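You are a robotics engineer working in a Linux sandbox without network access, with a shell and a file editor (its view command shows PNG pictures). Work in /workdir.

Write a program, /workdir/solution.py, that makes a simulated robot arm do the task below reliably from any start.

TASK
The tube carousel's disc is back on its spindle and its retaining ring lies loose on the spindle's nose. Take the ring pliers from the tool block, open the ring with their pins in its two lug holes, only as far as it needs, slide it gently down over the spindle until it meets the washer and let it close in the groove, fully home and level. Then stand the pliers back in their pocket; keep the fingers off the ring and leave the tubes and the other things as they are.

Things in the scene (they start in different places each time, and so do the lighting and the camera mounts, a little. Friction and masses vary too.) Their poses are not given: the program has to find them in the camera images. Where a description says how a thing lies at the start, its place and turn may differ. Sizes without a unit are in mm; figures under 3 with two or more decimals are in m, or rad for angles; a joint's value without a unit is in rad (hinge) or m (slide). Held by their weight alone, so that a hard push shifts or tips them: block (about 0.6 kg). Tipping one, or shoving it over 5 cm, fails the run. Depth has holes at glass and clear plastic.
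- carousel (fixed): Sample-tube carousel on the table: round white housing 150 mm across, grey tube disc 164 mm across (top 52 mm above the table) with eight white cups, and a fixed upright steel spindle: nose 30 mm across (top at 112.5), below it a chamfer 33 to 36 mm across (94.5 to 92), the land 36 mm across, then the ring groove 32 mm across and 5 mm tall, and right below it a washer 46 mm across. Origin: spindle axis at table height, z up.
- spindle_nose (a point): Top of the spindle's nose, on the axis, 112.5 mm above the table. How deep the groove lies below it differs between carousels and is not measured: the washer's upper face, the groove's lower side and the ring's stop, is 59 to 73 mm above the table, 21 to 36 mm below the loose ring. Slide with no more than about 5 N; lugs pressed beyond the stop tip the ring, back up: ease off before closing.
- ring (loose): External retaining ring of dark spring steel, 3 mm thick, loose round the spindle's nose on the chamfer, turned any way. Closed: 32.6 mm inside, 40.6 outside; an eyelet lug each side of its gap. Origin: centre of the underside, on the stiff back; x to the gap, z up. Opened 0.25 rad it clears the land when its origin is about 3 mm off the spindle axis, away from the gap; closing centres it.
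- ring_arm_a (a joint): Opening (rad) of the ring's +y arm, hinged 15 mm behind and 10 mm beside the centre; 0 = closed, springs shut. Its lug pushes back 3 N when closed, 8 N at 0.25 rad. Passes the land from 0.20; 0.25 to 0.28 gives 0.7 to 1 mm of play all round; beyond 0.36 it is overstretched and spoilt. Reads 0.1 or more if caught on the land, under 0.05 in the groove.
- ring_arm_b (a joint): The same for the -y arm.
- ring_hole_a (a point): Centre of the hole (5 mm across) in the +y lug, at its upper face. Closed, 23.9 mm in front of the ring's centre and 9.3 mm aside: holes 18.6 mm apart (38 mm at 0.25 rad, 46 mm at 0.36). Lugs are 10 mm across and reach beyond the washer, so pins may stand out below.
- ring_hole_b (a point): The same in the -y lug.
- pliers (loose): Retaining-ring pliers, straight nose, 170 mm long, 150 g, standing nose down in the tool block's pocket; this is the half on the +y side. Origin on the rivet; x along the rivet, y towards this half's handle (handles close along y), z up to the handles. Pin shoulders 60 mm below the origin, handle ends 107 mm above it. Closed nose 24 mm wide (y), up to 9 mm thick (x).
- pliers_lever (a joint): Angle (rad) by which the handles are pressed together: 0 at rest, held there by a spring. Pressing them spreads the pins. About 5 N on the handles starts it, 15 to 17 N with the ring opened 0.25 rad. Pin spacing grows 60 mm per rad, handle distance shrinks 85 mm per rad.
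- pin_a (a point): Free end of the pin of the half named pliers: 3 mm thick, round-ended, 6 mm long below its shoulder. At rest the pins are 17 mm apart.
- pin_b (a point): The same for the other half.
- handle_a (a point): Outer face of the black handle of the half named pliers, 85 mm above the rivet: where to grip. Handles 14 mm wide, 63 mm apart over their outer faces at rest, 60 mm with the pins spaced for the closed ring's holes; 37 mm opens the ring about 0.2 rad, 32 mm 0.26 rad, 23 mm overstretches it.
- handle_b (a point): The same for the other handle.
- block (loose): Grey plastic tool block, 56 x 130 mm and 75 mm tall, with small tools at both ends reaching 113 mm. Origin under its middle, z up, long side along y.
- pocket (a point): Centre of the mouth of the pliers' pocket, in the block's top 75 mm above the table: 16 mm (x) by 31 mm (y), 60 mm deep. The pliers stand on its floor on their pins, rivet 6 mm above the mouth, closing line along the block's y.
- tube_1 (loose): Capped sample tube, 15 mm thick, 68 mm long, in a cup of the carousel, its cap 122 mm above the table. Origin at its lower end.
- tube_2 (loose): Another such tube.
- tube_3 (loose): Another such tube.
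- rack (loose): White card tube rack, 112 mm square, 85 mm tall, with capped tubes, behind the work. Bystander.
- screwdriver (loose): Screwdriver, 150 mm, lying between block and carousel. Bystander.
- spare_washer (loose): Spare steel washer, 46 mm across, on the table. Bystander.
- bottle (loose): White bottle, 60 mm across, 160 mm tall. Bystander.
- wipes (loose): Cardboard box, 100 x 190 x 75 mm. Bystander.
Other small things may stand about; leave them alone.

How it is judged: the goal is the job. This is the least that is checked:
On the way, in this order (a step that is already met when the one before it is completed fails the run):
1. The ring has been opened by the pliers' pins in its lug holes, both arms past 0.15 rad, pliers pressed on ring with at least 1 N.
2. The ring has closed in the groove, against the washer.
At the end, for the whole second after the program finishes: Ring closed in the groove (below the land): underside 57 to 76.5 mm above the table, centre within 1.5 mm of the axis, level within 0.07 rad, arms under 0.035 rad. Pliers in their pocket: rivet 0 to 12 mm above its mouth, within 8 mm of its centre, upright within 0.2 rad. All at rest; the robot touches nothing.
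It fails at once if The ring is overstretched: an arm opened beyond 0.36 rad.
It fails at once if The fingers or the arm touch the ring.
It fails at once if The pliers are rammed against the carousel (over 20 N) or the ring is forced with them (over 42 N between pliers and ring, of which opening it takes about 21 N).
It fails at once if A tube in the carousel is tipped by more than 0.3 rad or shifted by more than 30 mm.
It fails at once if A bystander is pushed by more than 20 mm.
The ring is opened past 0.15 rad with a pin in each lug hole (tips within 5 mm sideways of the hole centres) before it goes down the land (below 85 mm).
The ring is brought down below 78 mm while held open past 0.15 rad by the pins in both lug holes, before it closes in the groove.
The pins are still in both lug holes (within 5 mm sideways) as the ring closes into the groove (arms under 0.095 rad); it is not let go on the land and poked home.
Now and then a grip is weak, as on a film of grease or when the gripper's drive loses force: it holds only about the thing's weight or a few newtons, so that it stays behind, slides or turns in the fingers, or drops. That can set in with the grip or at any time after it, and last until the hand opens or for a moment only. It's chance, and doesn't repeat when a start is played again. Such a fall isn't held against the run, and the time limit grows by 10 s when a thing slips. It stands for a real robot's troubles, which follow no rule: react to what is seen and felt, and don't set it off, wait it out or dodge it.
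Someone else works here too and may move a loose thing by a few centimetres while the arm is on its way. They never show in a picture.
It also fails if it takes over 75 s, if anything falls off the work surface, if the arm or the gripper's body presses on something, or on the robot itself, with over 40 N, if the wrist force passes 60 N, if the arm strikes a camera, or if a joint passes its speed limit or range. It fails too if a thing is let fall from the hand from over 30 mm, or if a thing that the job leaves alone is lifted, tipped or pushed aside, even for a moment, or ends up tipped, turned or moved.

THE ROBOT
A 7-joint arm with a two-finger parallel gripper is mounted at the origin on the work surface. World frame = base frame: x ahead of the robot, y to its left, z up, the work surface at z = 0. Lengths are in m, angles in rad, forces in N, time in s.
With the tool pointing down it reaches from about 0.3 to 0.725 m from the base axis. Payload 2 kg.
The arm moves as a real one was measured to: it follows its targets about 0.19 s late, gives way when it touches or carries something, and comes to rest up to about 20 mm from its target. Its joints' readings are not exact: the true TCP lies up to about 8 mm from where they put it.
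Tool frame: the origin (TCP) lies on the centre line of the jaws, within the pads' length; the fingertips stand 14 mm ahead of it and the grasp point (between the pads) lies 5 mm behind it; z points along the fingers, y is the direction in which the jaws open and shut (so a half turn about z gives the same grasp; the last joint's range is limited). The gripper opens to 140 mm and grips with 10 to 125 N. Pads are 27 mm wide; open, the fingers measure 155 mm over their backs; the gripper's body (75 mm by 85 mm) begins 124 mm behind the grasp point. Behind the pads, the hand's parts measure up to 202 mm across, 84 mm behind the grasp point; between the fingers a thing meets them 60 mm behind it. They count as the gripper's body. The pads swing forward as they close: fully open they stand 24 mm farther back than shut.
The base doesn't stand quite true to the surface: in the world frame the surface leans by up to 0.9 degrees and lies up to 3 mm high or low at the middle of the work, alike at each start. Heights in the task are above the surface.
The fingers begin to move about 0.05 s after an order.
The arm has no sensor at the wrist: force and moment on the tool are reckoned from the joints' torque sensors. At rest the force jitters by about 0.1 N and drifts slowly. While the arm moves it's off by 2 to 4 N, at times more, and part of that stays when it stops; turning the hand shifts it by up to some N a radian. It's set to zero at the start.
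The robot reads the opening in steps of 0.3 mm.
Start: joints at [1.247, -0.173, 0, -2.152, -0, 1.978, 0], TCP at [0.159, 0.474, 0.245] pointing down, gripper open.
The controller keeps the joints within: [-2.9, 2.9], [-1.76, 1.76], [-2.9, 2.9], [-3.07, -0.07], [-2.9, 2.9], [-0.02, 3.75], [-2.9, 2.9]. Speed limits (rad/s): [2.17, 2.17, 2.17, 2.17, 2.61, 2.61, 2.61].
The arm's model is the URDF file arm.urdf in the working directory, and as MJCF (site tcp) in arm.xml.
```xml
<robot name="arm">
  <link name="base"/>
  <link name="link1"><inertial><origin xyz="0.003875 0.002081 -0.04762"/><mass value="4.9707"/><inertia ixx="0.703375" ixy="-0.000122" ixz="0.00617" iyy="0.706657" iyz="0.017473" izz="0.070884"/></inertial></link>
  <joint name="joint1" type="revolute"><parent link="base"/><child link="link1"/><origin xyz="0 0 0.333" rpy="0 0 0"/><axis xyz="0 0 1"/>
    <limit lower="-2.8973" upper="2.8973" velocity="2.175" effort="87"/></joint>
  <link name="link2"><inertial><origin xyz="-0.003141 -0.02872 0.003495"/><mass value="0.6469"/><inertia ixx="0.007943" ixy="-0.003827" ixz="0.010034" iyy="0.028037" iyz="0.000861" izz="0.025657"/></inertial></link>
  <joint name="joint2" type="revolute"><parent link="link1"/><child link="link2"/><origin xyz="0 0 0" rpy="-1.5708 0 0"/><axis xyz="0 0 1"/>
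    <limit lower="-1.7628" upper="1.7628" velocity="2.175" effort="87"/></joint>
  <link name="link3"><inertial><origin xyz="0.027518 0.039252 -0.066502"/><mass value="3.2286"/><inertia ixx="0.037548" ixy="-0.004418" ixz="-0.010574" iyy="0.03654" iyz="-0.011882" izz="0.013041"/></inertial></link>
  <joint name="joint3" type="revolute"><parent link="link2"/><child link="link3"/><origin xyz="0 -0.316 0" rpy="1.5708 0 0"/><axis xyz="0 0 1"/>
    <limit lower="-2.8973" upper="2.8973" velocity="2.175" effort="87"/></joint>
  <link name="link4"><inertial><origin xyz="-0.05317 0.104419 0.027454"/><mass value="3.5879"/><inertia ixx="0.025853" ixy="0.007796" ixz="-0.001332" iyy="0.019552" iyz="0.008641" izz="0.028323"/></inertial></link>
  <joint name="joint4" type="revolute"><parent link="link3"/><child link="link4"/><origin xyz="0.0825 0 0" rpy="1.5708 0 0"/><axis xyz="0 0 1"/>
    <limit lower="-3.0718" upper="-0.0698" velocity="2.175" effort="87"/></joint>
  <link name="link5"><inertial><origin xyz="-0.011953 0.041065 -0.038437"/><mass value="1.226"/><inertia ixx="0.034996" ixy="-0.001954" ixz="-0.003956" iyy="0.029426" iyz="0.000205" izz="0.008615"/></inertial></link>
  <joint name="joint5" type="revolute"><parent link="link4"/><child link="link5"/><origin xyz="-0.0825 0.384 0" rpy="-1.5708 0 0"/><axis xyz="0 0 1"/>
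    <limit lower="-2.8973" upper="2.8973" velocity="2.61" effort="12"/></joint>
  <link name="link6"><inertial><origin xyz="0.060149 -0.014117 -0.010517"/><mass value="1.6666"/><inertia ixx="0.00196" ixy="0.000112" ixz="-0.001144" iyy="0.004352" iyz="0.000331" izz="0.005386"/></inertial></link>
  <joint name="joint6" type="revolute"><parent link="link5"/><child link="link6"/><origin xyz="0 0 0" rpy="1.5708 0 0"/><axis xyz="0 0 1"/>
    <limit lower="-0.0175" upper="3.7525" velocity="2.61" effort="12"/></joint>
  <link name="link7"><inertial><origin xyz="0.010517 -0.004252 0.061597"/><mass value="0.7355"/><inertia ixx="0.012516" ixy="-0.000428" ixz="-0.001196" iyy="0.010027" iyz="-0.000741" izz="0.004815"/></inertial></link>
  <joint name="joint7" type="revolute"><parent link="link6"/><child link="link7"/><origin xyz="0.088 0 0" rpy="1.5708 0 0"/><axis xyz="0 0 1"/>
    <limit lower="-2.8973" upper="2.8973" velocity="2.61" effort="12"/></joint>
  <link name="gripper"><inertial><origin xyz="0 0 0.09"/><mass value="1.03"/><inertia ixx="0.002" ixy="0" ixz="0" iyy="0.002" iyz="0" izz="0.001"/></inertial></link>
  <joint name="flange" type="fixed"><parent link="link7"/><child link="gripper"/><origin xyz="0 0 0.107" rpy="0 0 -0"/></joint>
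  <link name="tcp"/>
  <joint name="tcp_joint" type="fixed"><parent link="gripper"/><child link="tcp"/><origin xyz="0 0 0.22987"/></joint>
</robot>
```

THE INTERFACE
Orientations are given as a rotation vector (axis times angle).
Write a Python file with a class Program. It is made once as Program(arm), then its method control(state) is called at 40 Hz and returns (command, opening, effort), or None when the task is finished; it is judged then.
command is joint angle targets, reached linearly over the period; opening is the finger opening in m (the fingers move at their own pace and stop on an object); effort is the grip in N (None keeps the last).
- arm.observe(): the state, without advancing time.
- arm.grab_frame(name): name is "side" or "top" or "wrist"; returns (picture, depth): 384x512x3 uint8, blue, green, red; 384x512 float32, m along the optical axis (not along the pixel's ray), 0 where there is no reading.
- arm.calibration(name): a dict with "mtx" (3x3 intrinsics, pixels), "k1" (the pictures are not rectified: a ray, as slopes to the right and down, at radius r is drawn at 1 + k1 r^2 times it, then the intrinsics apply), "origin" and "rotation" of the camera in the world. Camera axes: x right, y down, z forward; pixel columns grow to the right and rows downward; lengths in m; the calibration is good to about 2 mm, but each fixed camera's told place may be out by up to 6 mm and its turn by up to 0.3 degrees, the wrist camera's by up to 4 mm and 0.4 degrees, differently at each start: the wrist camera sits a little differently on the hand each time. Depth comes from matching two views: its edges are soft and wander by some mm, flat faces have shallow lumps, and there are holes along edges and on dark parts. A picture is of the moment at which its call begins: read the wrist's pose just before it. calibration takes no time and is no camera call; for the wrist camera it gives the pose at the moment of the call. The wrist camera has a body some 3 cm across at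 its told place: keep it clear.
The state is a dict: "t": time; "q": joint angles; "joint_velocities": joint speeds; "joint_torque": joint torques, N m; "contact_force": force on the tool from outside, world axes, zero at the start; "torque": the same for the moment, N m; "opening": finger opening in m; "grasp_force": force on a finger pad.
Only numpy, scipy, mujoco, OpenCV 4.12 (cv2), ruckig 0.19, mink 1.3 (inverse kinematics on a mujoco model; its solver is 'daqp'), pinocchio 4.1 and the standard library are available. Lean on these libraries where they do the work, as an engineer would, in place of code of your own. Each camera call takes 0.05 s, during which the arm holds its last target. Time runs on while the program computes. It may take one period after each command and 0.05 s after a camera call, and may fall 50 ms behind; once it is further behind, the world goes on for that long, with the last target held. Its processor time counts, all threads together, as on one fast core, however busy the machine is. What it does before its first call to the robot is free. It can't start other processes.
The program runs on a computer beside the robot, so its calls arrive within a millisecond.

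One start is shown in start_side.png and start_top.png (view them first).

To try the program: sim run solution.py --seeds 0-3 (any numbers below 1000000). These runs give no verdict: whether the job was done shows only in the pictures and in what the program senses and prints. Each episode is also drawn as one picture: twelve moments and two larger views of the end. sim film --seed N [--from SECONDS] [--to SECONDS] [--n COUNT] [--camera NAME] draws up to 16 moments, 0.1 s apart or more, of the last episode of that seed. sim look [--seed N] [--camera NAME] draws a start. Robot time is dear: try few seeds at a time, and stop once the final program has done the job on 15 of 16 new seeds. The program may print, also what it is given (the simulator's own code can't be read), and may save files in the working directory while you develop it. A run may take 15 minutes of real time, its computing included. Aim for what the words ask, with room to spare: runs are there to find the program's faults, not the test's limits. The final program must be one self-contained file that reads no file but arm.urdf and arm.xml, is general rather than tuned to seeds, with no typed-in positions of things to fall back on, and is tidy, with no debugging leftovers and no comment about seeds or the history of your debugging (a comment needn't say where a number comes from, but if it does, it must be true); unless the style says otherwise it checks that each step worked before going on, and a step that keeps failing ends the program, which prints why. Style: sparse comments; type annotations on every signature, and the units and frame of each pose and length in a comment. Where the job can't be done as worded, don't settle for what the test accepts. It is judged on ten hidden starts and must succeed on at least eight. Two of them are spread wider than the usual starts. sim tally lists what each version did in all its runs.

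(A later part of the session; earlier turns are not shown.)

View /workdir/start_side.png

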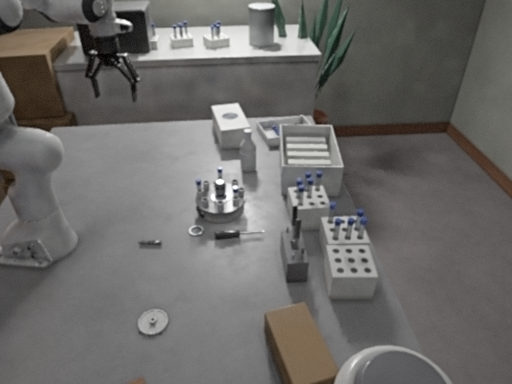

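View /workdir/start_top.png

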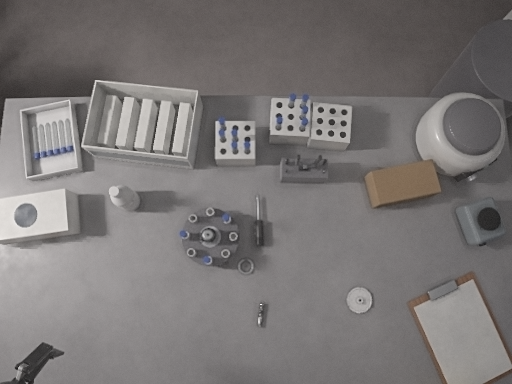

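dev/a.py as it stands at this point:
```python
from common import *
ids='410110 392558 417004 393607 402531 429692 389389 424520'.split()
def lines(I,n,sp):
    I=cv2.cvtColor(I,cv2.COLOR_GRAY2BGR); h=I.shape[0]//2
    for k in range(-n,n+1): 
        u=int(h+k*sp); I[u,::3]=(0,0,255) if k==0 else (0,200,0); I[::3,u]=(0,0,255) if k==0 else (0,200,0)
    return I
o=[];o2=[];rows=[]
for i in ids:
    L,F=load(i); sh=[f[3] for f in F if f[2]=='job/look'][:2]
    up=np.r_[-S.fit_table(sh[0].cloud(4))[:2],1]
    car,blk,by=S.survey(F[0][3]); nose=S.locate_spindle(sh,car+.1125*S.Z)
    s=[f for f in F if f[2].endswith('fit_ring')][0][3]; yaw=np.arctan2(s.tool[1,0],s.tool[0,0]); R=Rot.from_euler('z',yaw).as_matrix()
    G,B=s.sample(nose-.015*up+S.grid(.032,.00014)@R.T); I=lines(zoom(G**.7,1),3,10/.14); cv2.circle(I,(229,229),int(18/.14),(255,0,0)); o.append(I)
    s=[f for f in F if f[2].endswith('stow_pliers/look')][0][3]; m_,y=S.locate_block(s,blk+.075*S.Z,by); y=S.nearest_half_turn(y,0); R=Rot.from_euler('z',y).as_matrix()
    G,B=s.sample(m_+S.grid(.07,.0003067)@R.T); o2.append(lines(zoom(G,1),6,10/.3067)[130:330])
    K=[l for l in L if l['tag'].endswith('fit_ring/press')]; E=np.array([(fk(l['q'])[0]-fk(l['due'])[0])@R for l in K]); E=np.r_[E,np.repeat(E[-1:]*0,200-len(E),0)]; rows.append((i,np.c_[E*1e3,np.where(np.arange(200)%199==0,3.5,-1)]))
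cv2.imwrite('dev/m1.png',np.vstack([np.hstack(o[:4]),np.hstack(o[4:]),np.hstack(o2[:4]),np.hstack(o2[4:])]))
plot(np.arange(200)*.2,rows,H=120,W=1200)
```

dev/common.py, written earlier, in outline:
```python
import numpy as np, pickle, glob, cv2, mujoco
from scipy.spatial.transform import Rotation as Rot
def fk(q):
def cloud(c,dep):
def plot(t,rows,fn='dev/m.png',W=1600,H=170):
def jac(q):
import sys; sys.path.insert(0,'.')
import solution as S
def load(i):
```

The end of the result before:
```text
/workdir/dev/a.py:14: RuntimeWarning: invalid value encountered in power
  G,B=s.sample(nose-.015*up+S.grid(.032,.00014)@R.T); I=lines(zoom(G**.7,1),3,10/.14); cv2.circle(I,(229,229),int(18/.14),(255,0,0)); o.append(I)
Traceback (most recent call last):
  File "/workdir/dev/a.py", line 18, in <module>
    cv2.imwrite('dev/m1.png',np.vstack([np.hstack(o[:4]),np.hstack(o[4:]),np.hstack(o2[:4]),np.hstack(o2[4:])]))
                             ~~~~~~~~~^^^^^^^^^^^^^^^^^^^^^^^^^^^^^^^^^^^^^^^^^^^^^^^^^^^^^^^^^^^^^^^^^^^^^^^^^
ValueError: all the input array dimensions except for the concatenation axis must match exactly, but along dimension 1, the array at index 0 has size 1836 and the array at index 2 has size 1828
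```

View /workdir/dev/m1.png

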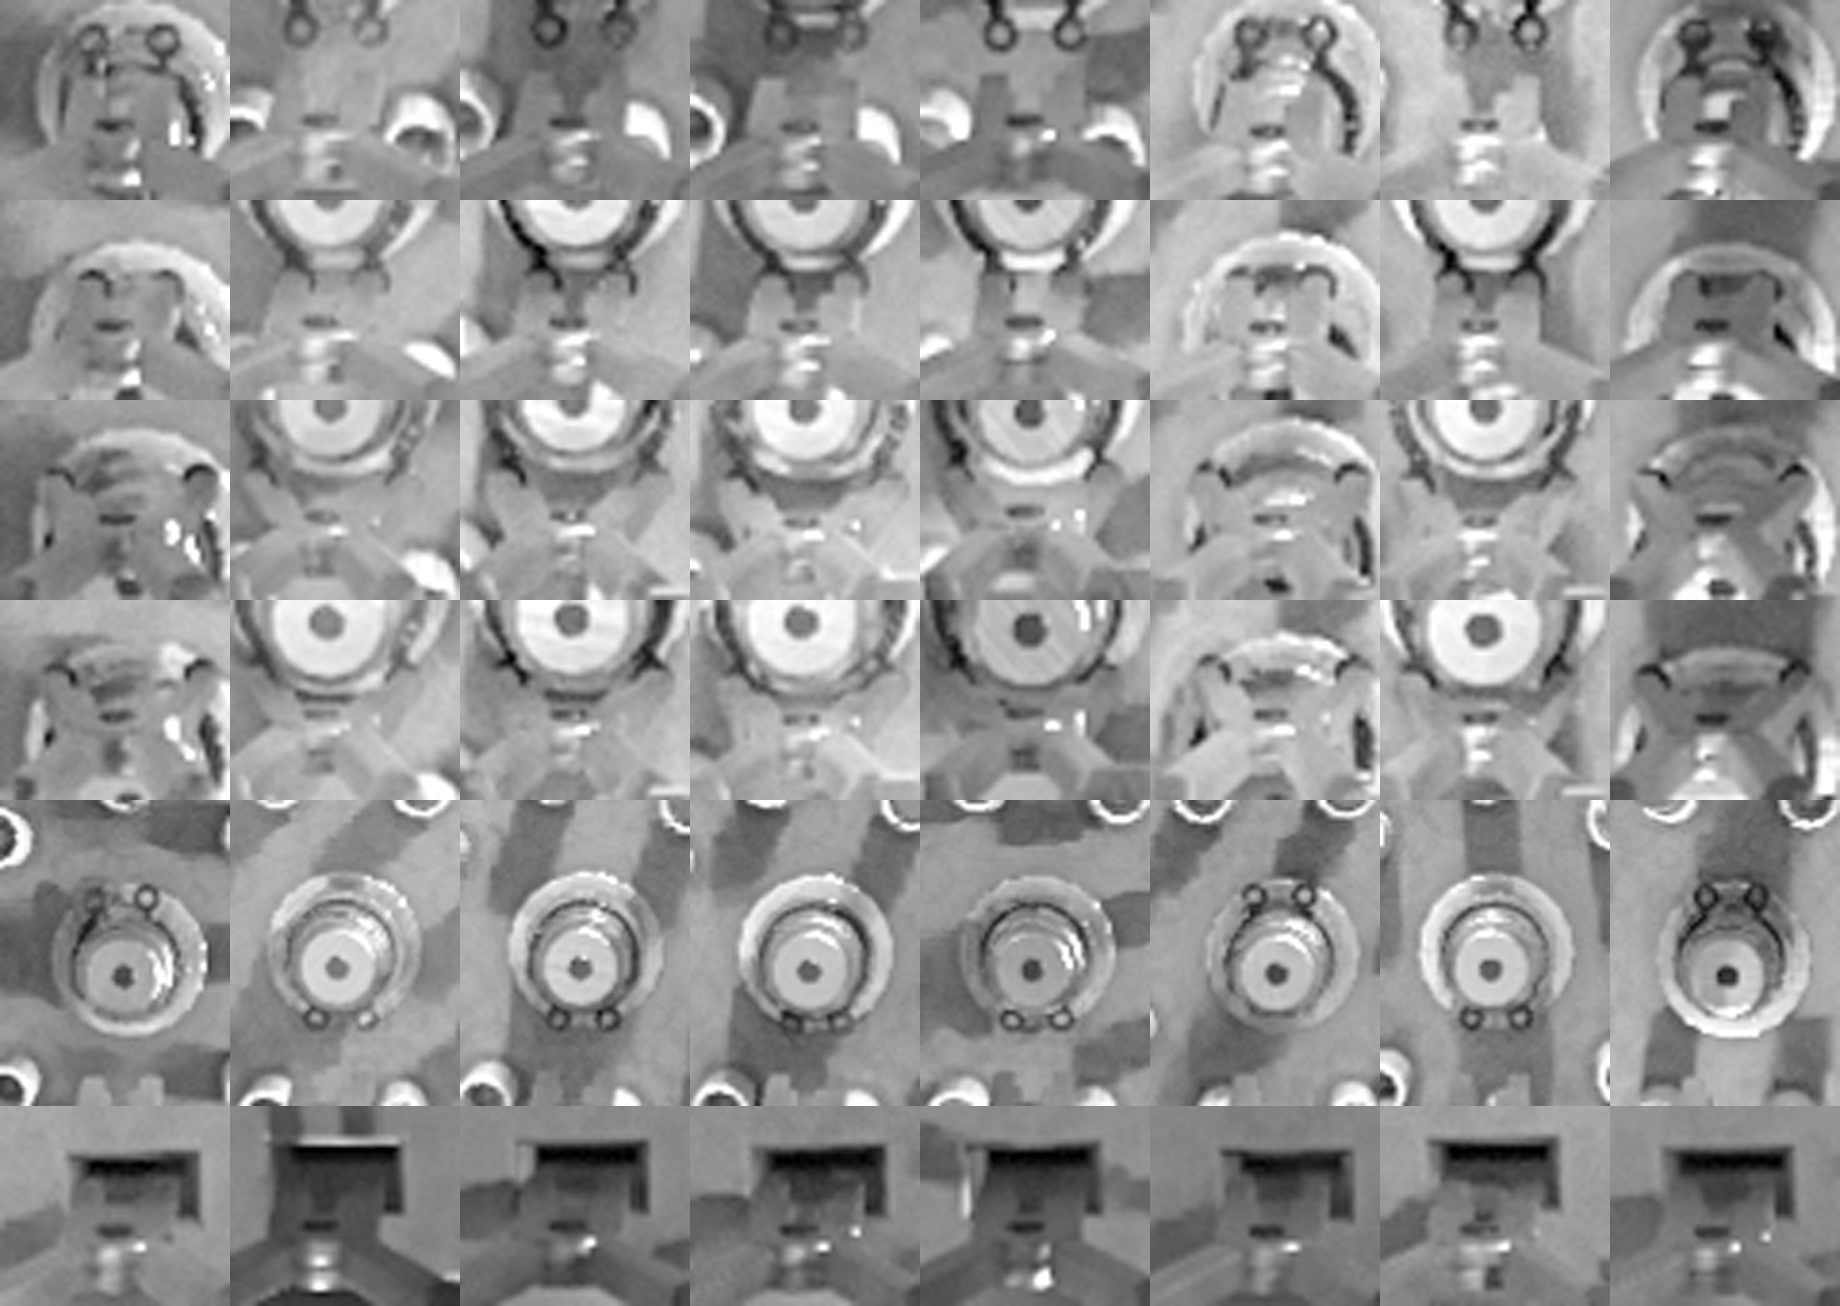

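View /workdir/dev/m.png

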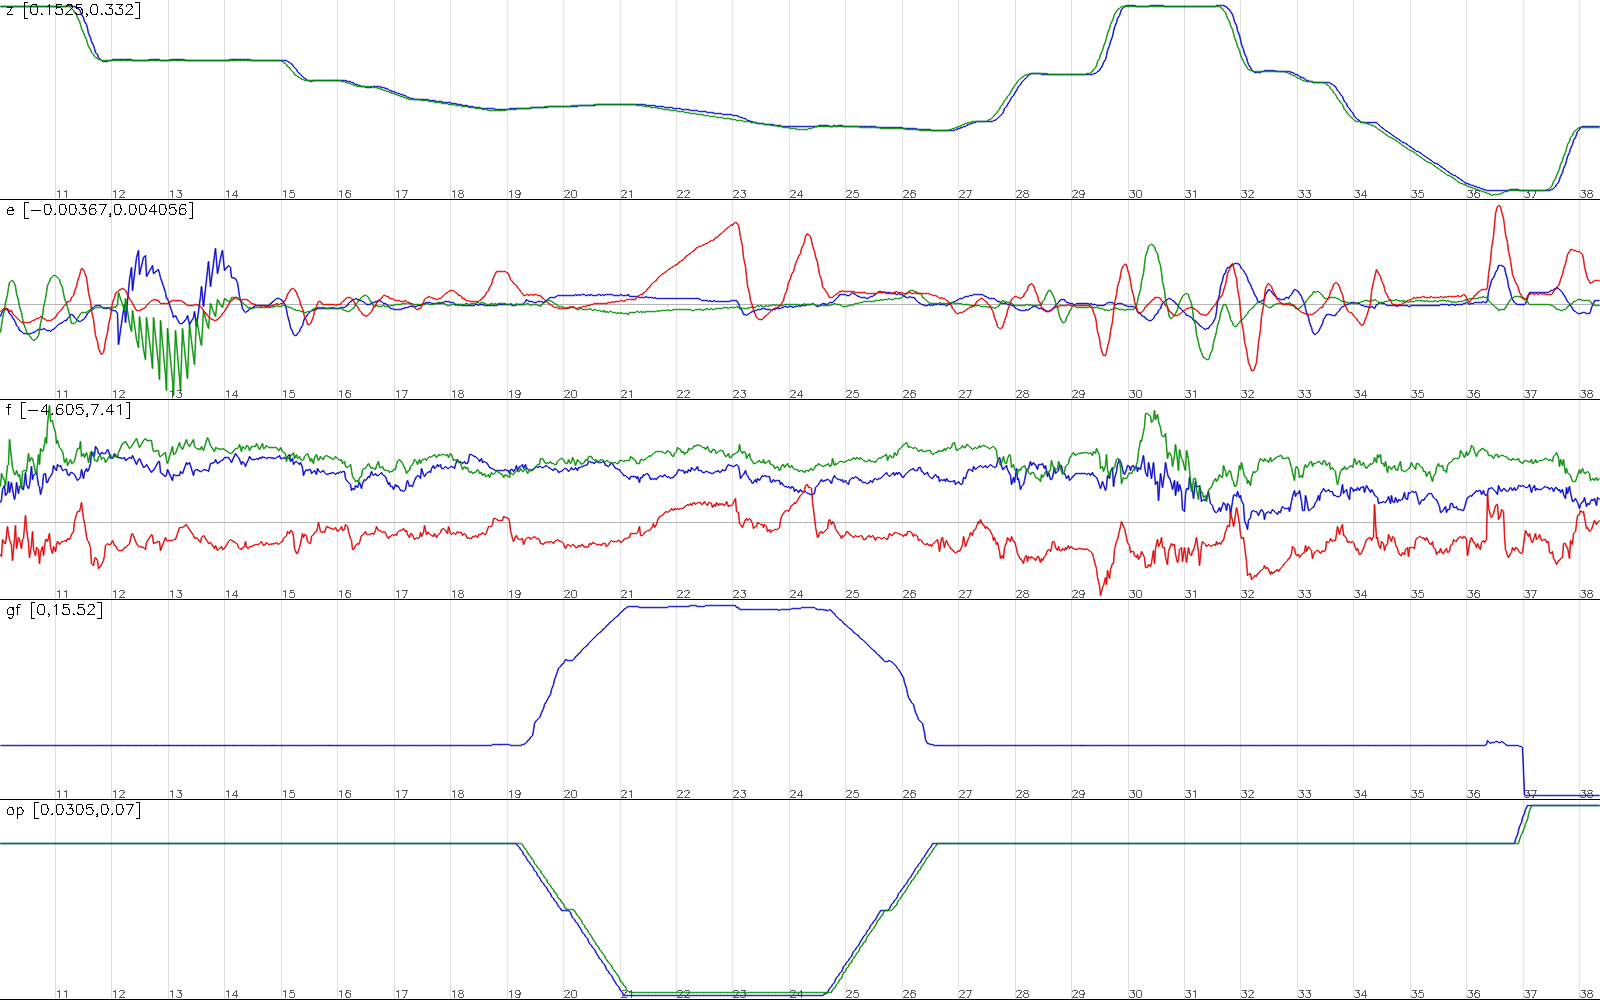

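```bash
cd /workdir; sed -i 's/\.0003067/.0003057/g; s/G\*\*\.7/G.clip(1)**.7/' dev/a.py; python dev/a.py
```

View /workdir/dev/m1.png

View /workdir/dev/m.png

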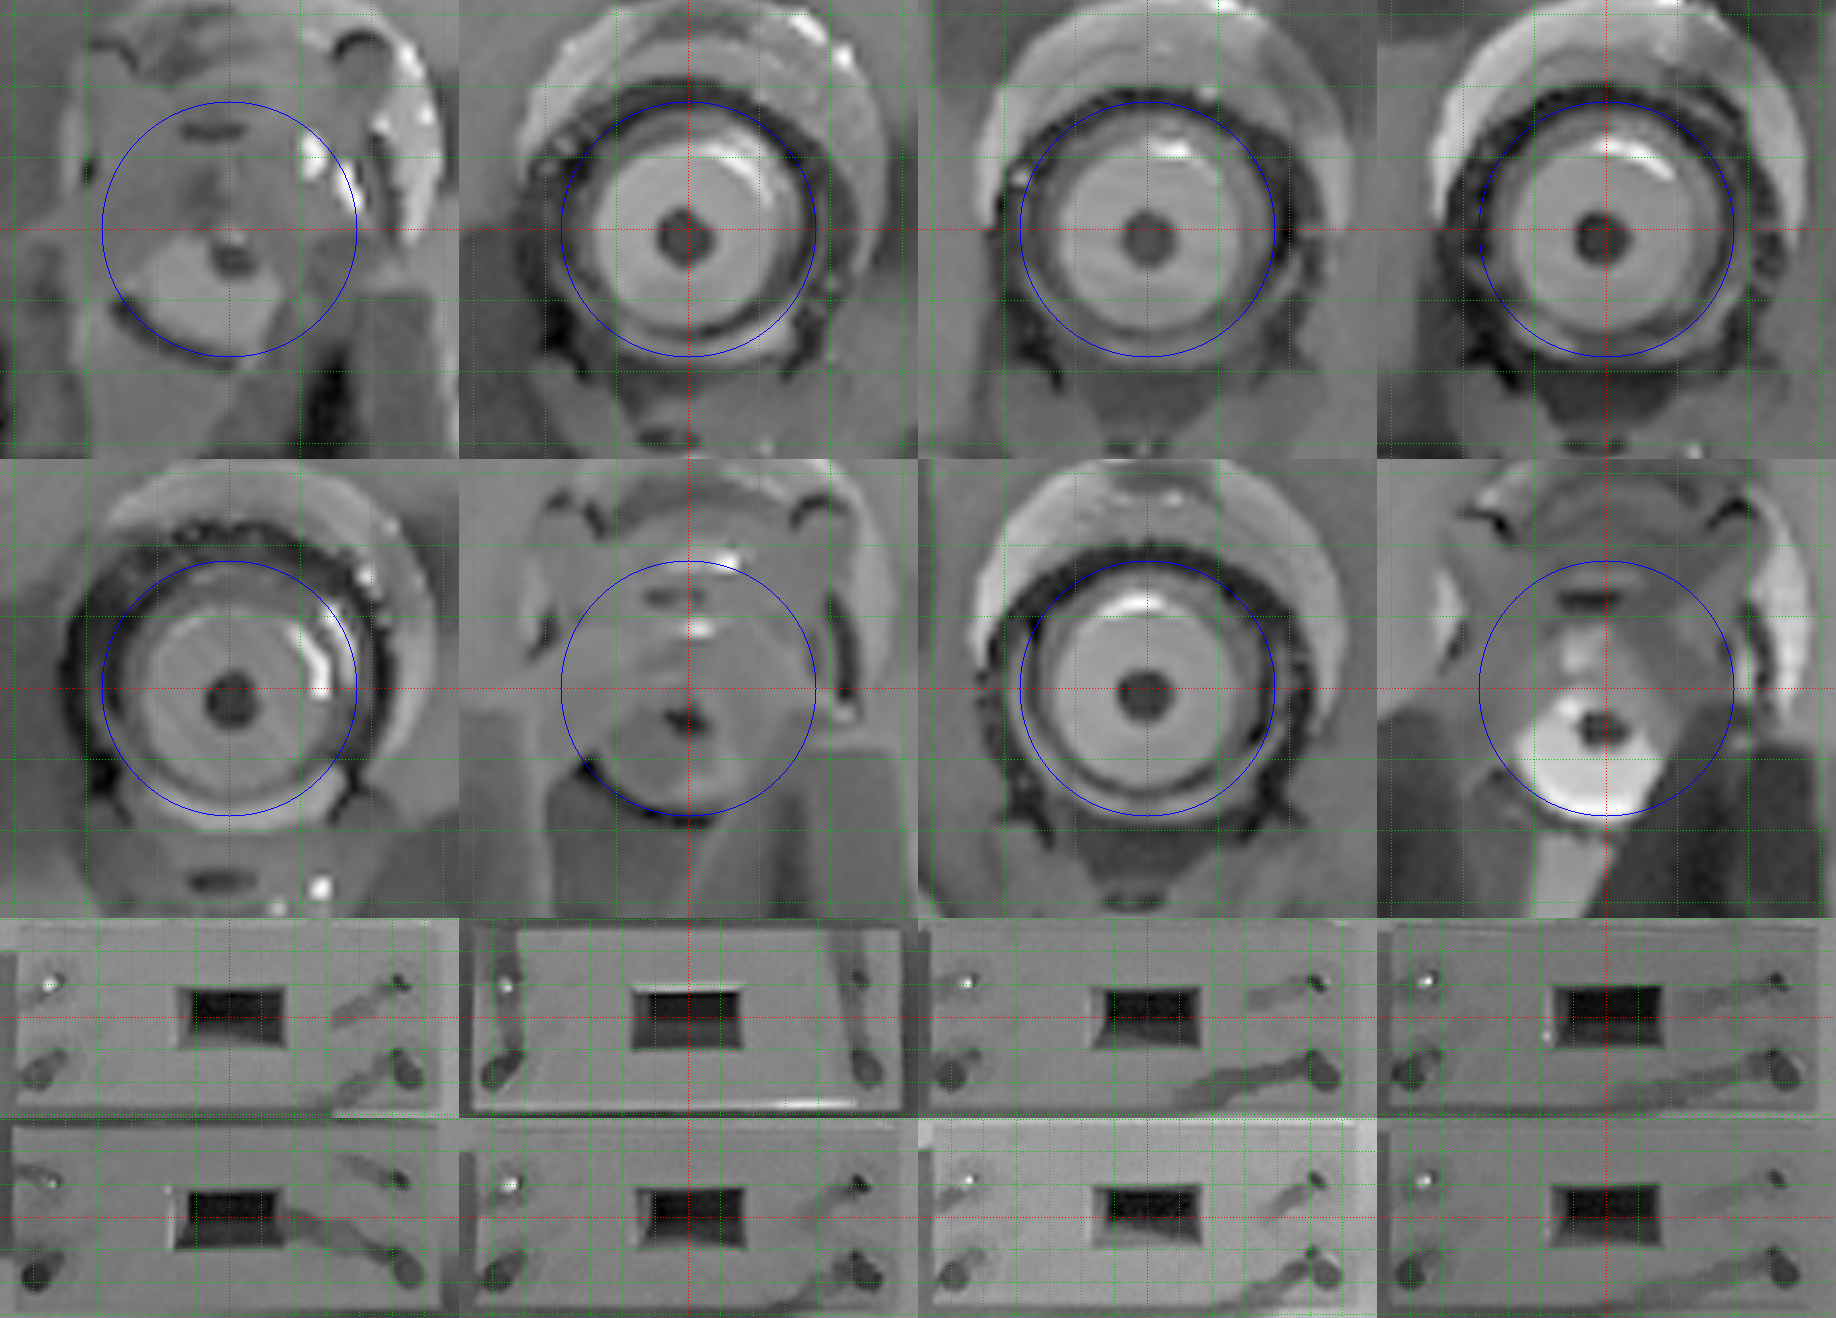

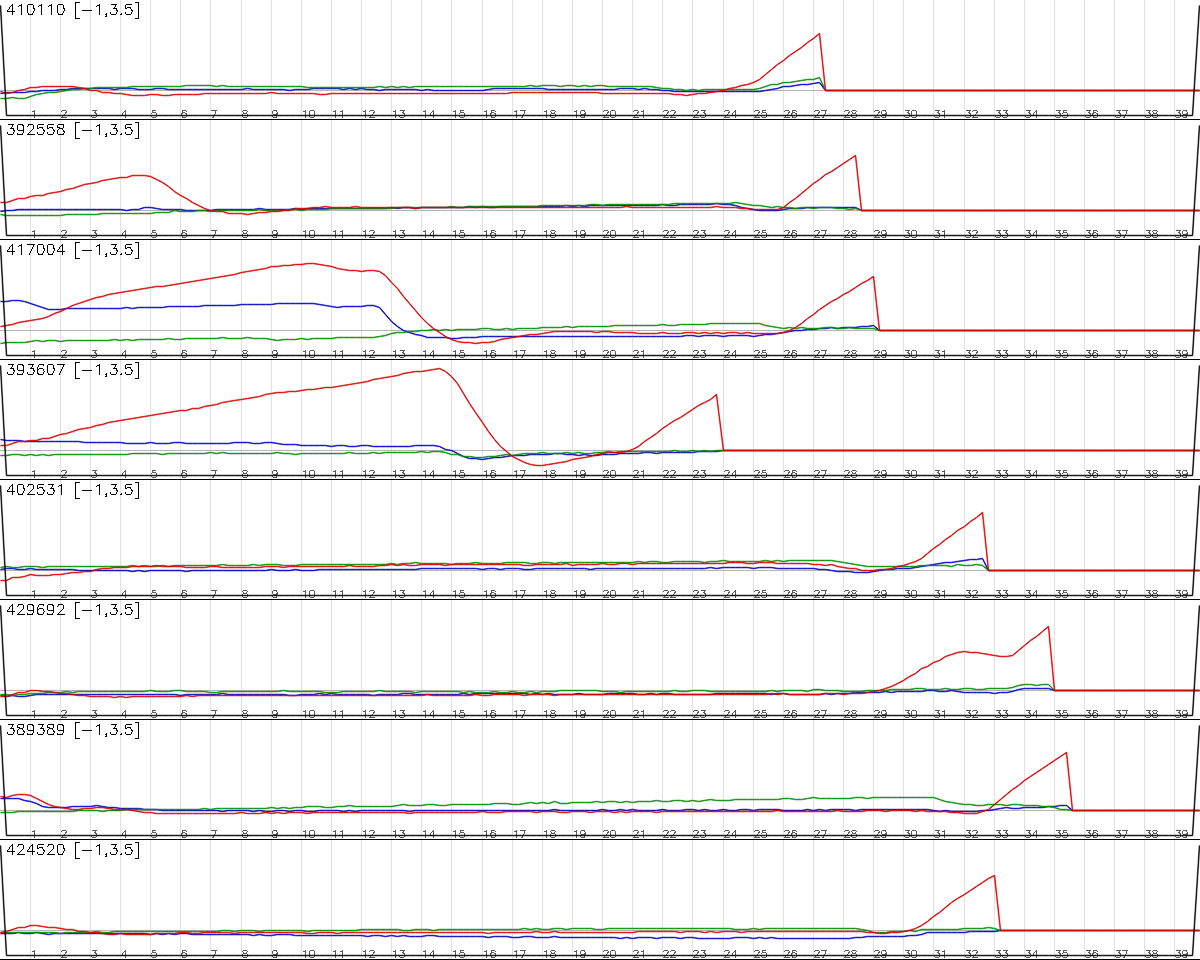

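```bash
cd /workdir; cat > dev/a.py <<'E'
from common import *
ids='392558 402531 389389 393607 410110 424520'.split()
def lines(I,n,sp):
    I=cv2.cvtColor(I,cv2.COLOR_GRAY2BGR); h=I.shape[0]//2
    for k in range(-n,n+1): 
        u=int(h+k*sp); I[u,::4]=(0,0,255) if k==0 else (0,200,0); I[::4,u]=(0,0,255) if k==0 else (0,200,0)
    return I
def ringdraw(I,a,sh,sgn,k):
    h=I.shape[0]//2
    for sd in (1,-1):
        for c,r,t in ((0,20.3,np.linspace(.6,2.55,40)),(0,16.3,np.linspace(.6,2.55,40)),(23.9+9.3j,5,np.linspace(0,6.28,14))):
            z=c+r*np.exp(1j*t); z=(z-(-15+10j))*np.exp(1j*a)+(-15+10j)-sh
            for p in z: cv2.circle(I,(int(h+sd*p.imag*k),int(h+sgn*p.real*k)),1,(0,255,255),-1)
    for t in np.linspace(2.55,3.73,14):
        p=20.3*np.exp(1j*t)-sh; cv2.circle(I,(int(h+p.imag*k),int(h+sgn*p.real*k)),1,(0,255,255),-1)
cols=[]
for i in ids:
    L,F=load(i); sh=[f[3] for f in F if f[2]=='job/look'][:2]
    up=np.r_[-S.fit_table(sh[0].cloud(4))[:2],1]
    car,blk,by=S.survey(F[0][3]); nose=S.locate_spindle(sh,car+.1125*S.Z); ring=S.locate_ring(sh,nose-.015*up,0,np.pi); o=[]
    for w,a,d_ in (('insert_pins',0,0),('fit_ring',.25,3)):
        s=[f for f in F if f[2].endswith(w)][0][3]; yaw=np.arctan2(s.tool[1,0],s.tool[0,0]); R=Rot.from_euler('z',yaw).as_matrix()
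        G,B=s.sample(nose-.015*up+S.grid(.03,.0001)@R.T); I=lines(zoom(G.clip(1)**.7,1),3,100); ringdraw(I,a,d_,np.sign(np.cos(ring.gap-yaw)),10); o.append(I)
    cols.append(np.vstack(o))
cv2.imwrite('dev/m1.png',np.hstack(cols[:3])); cv2.imwrite('dev/m2.png',np.hstack(cols[3:]))
E
python dev/a.py
```

View /workdir/dev/m1.png

View /workdir/dev/m2.png

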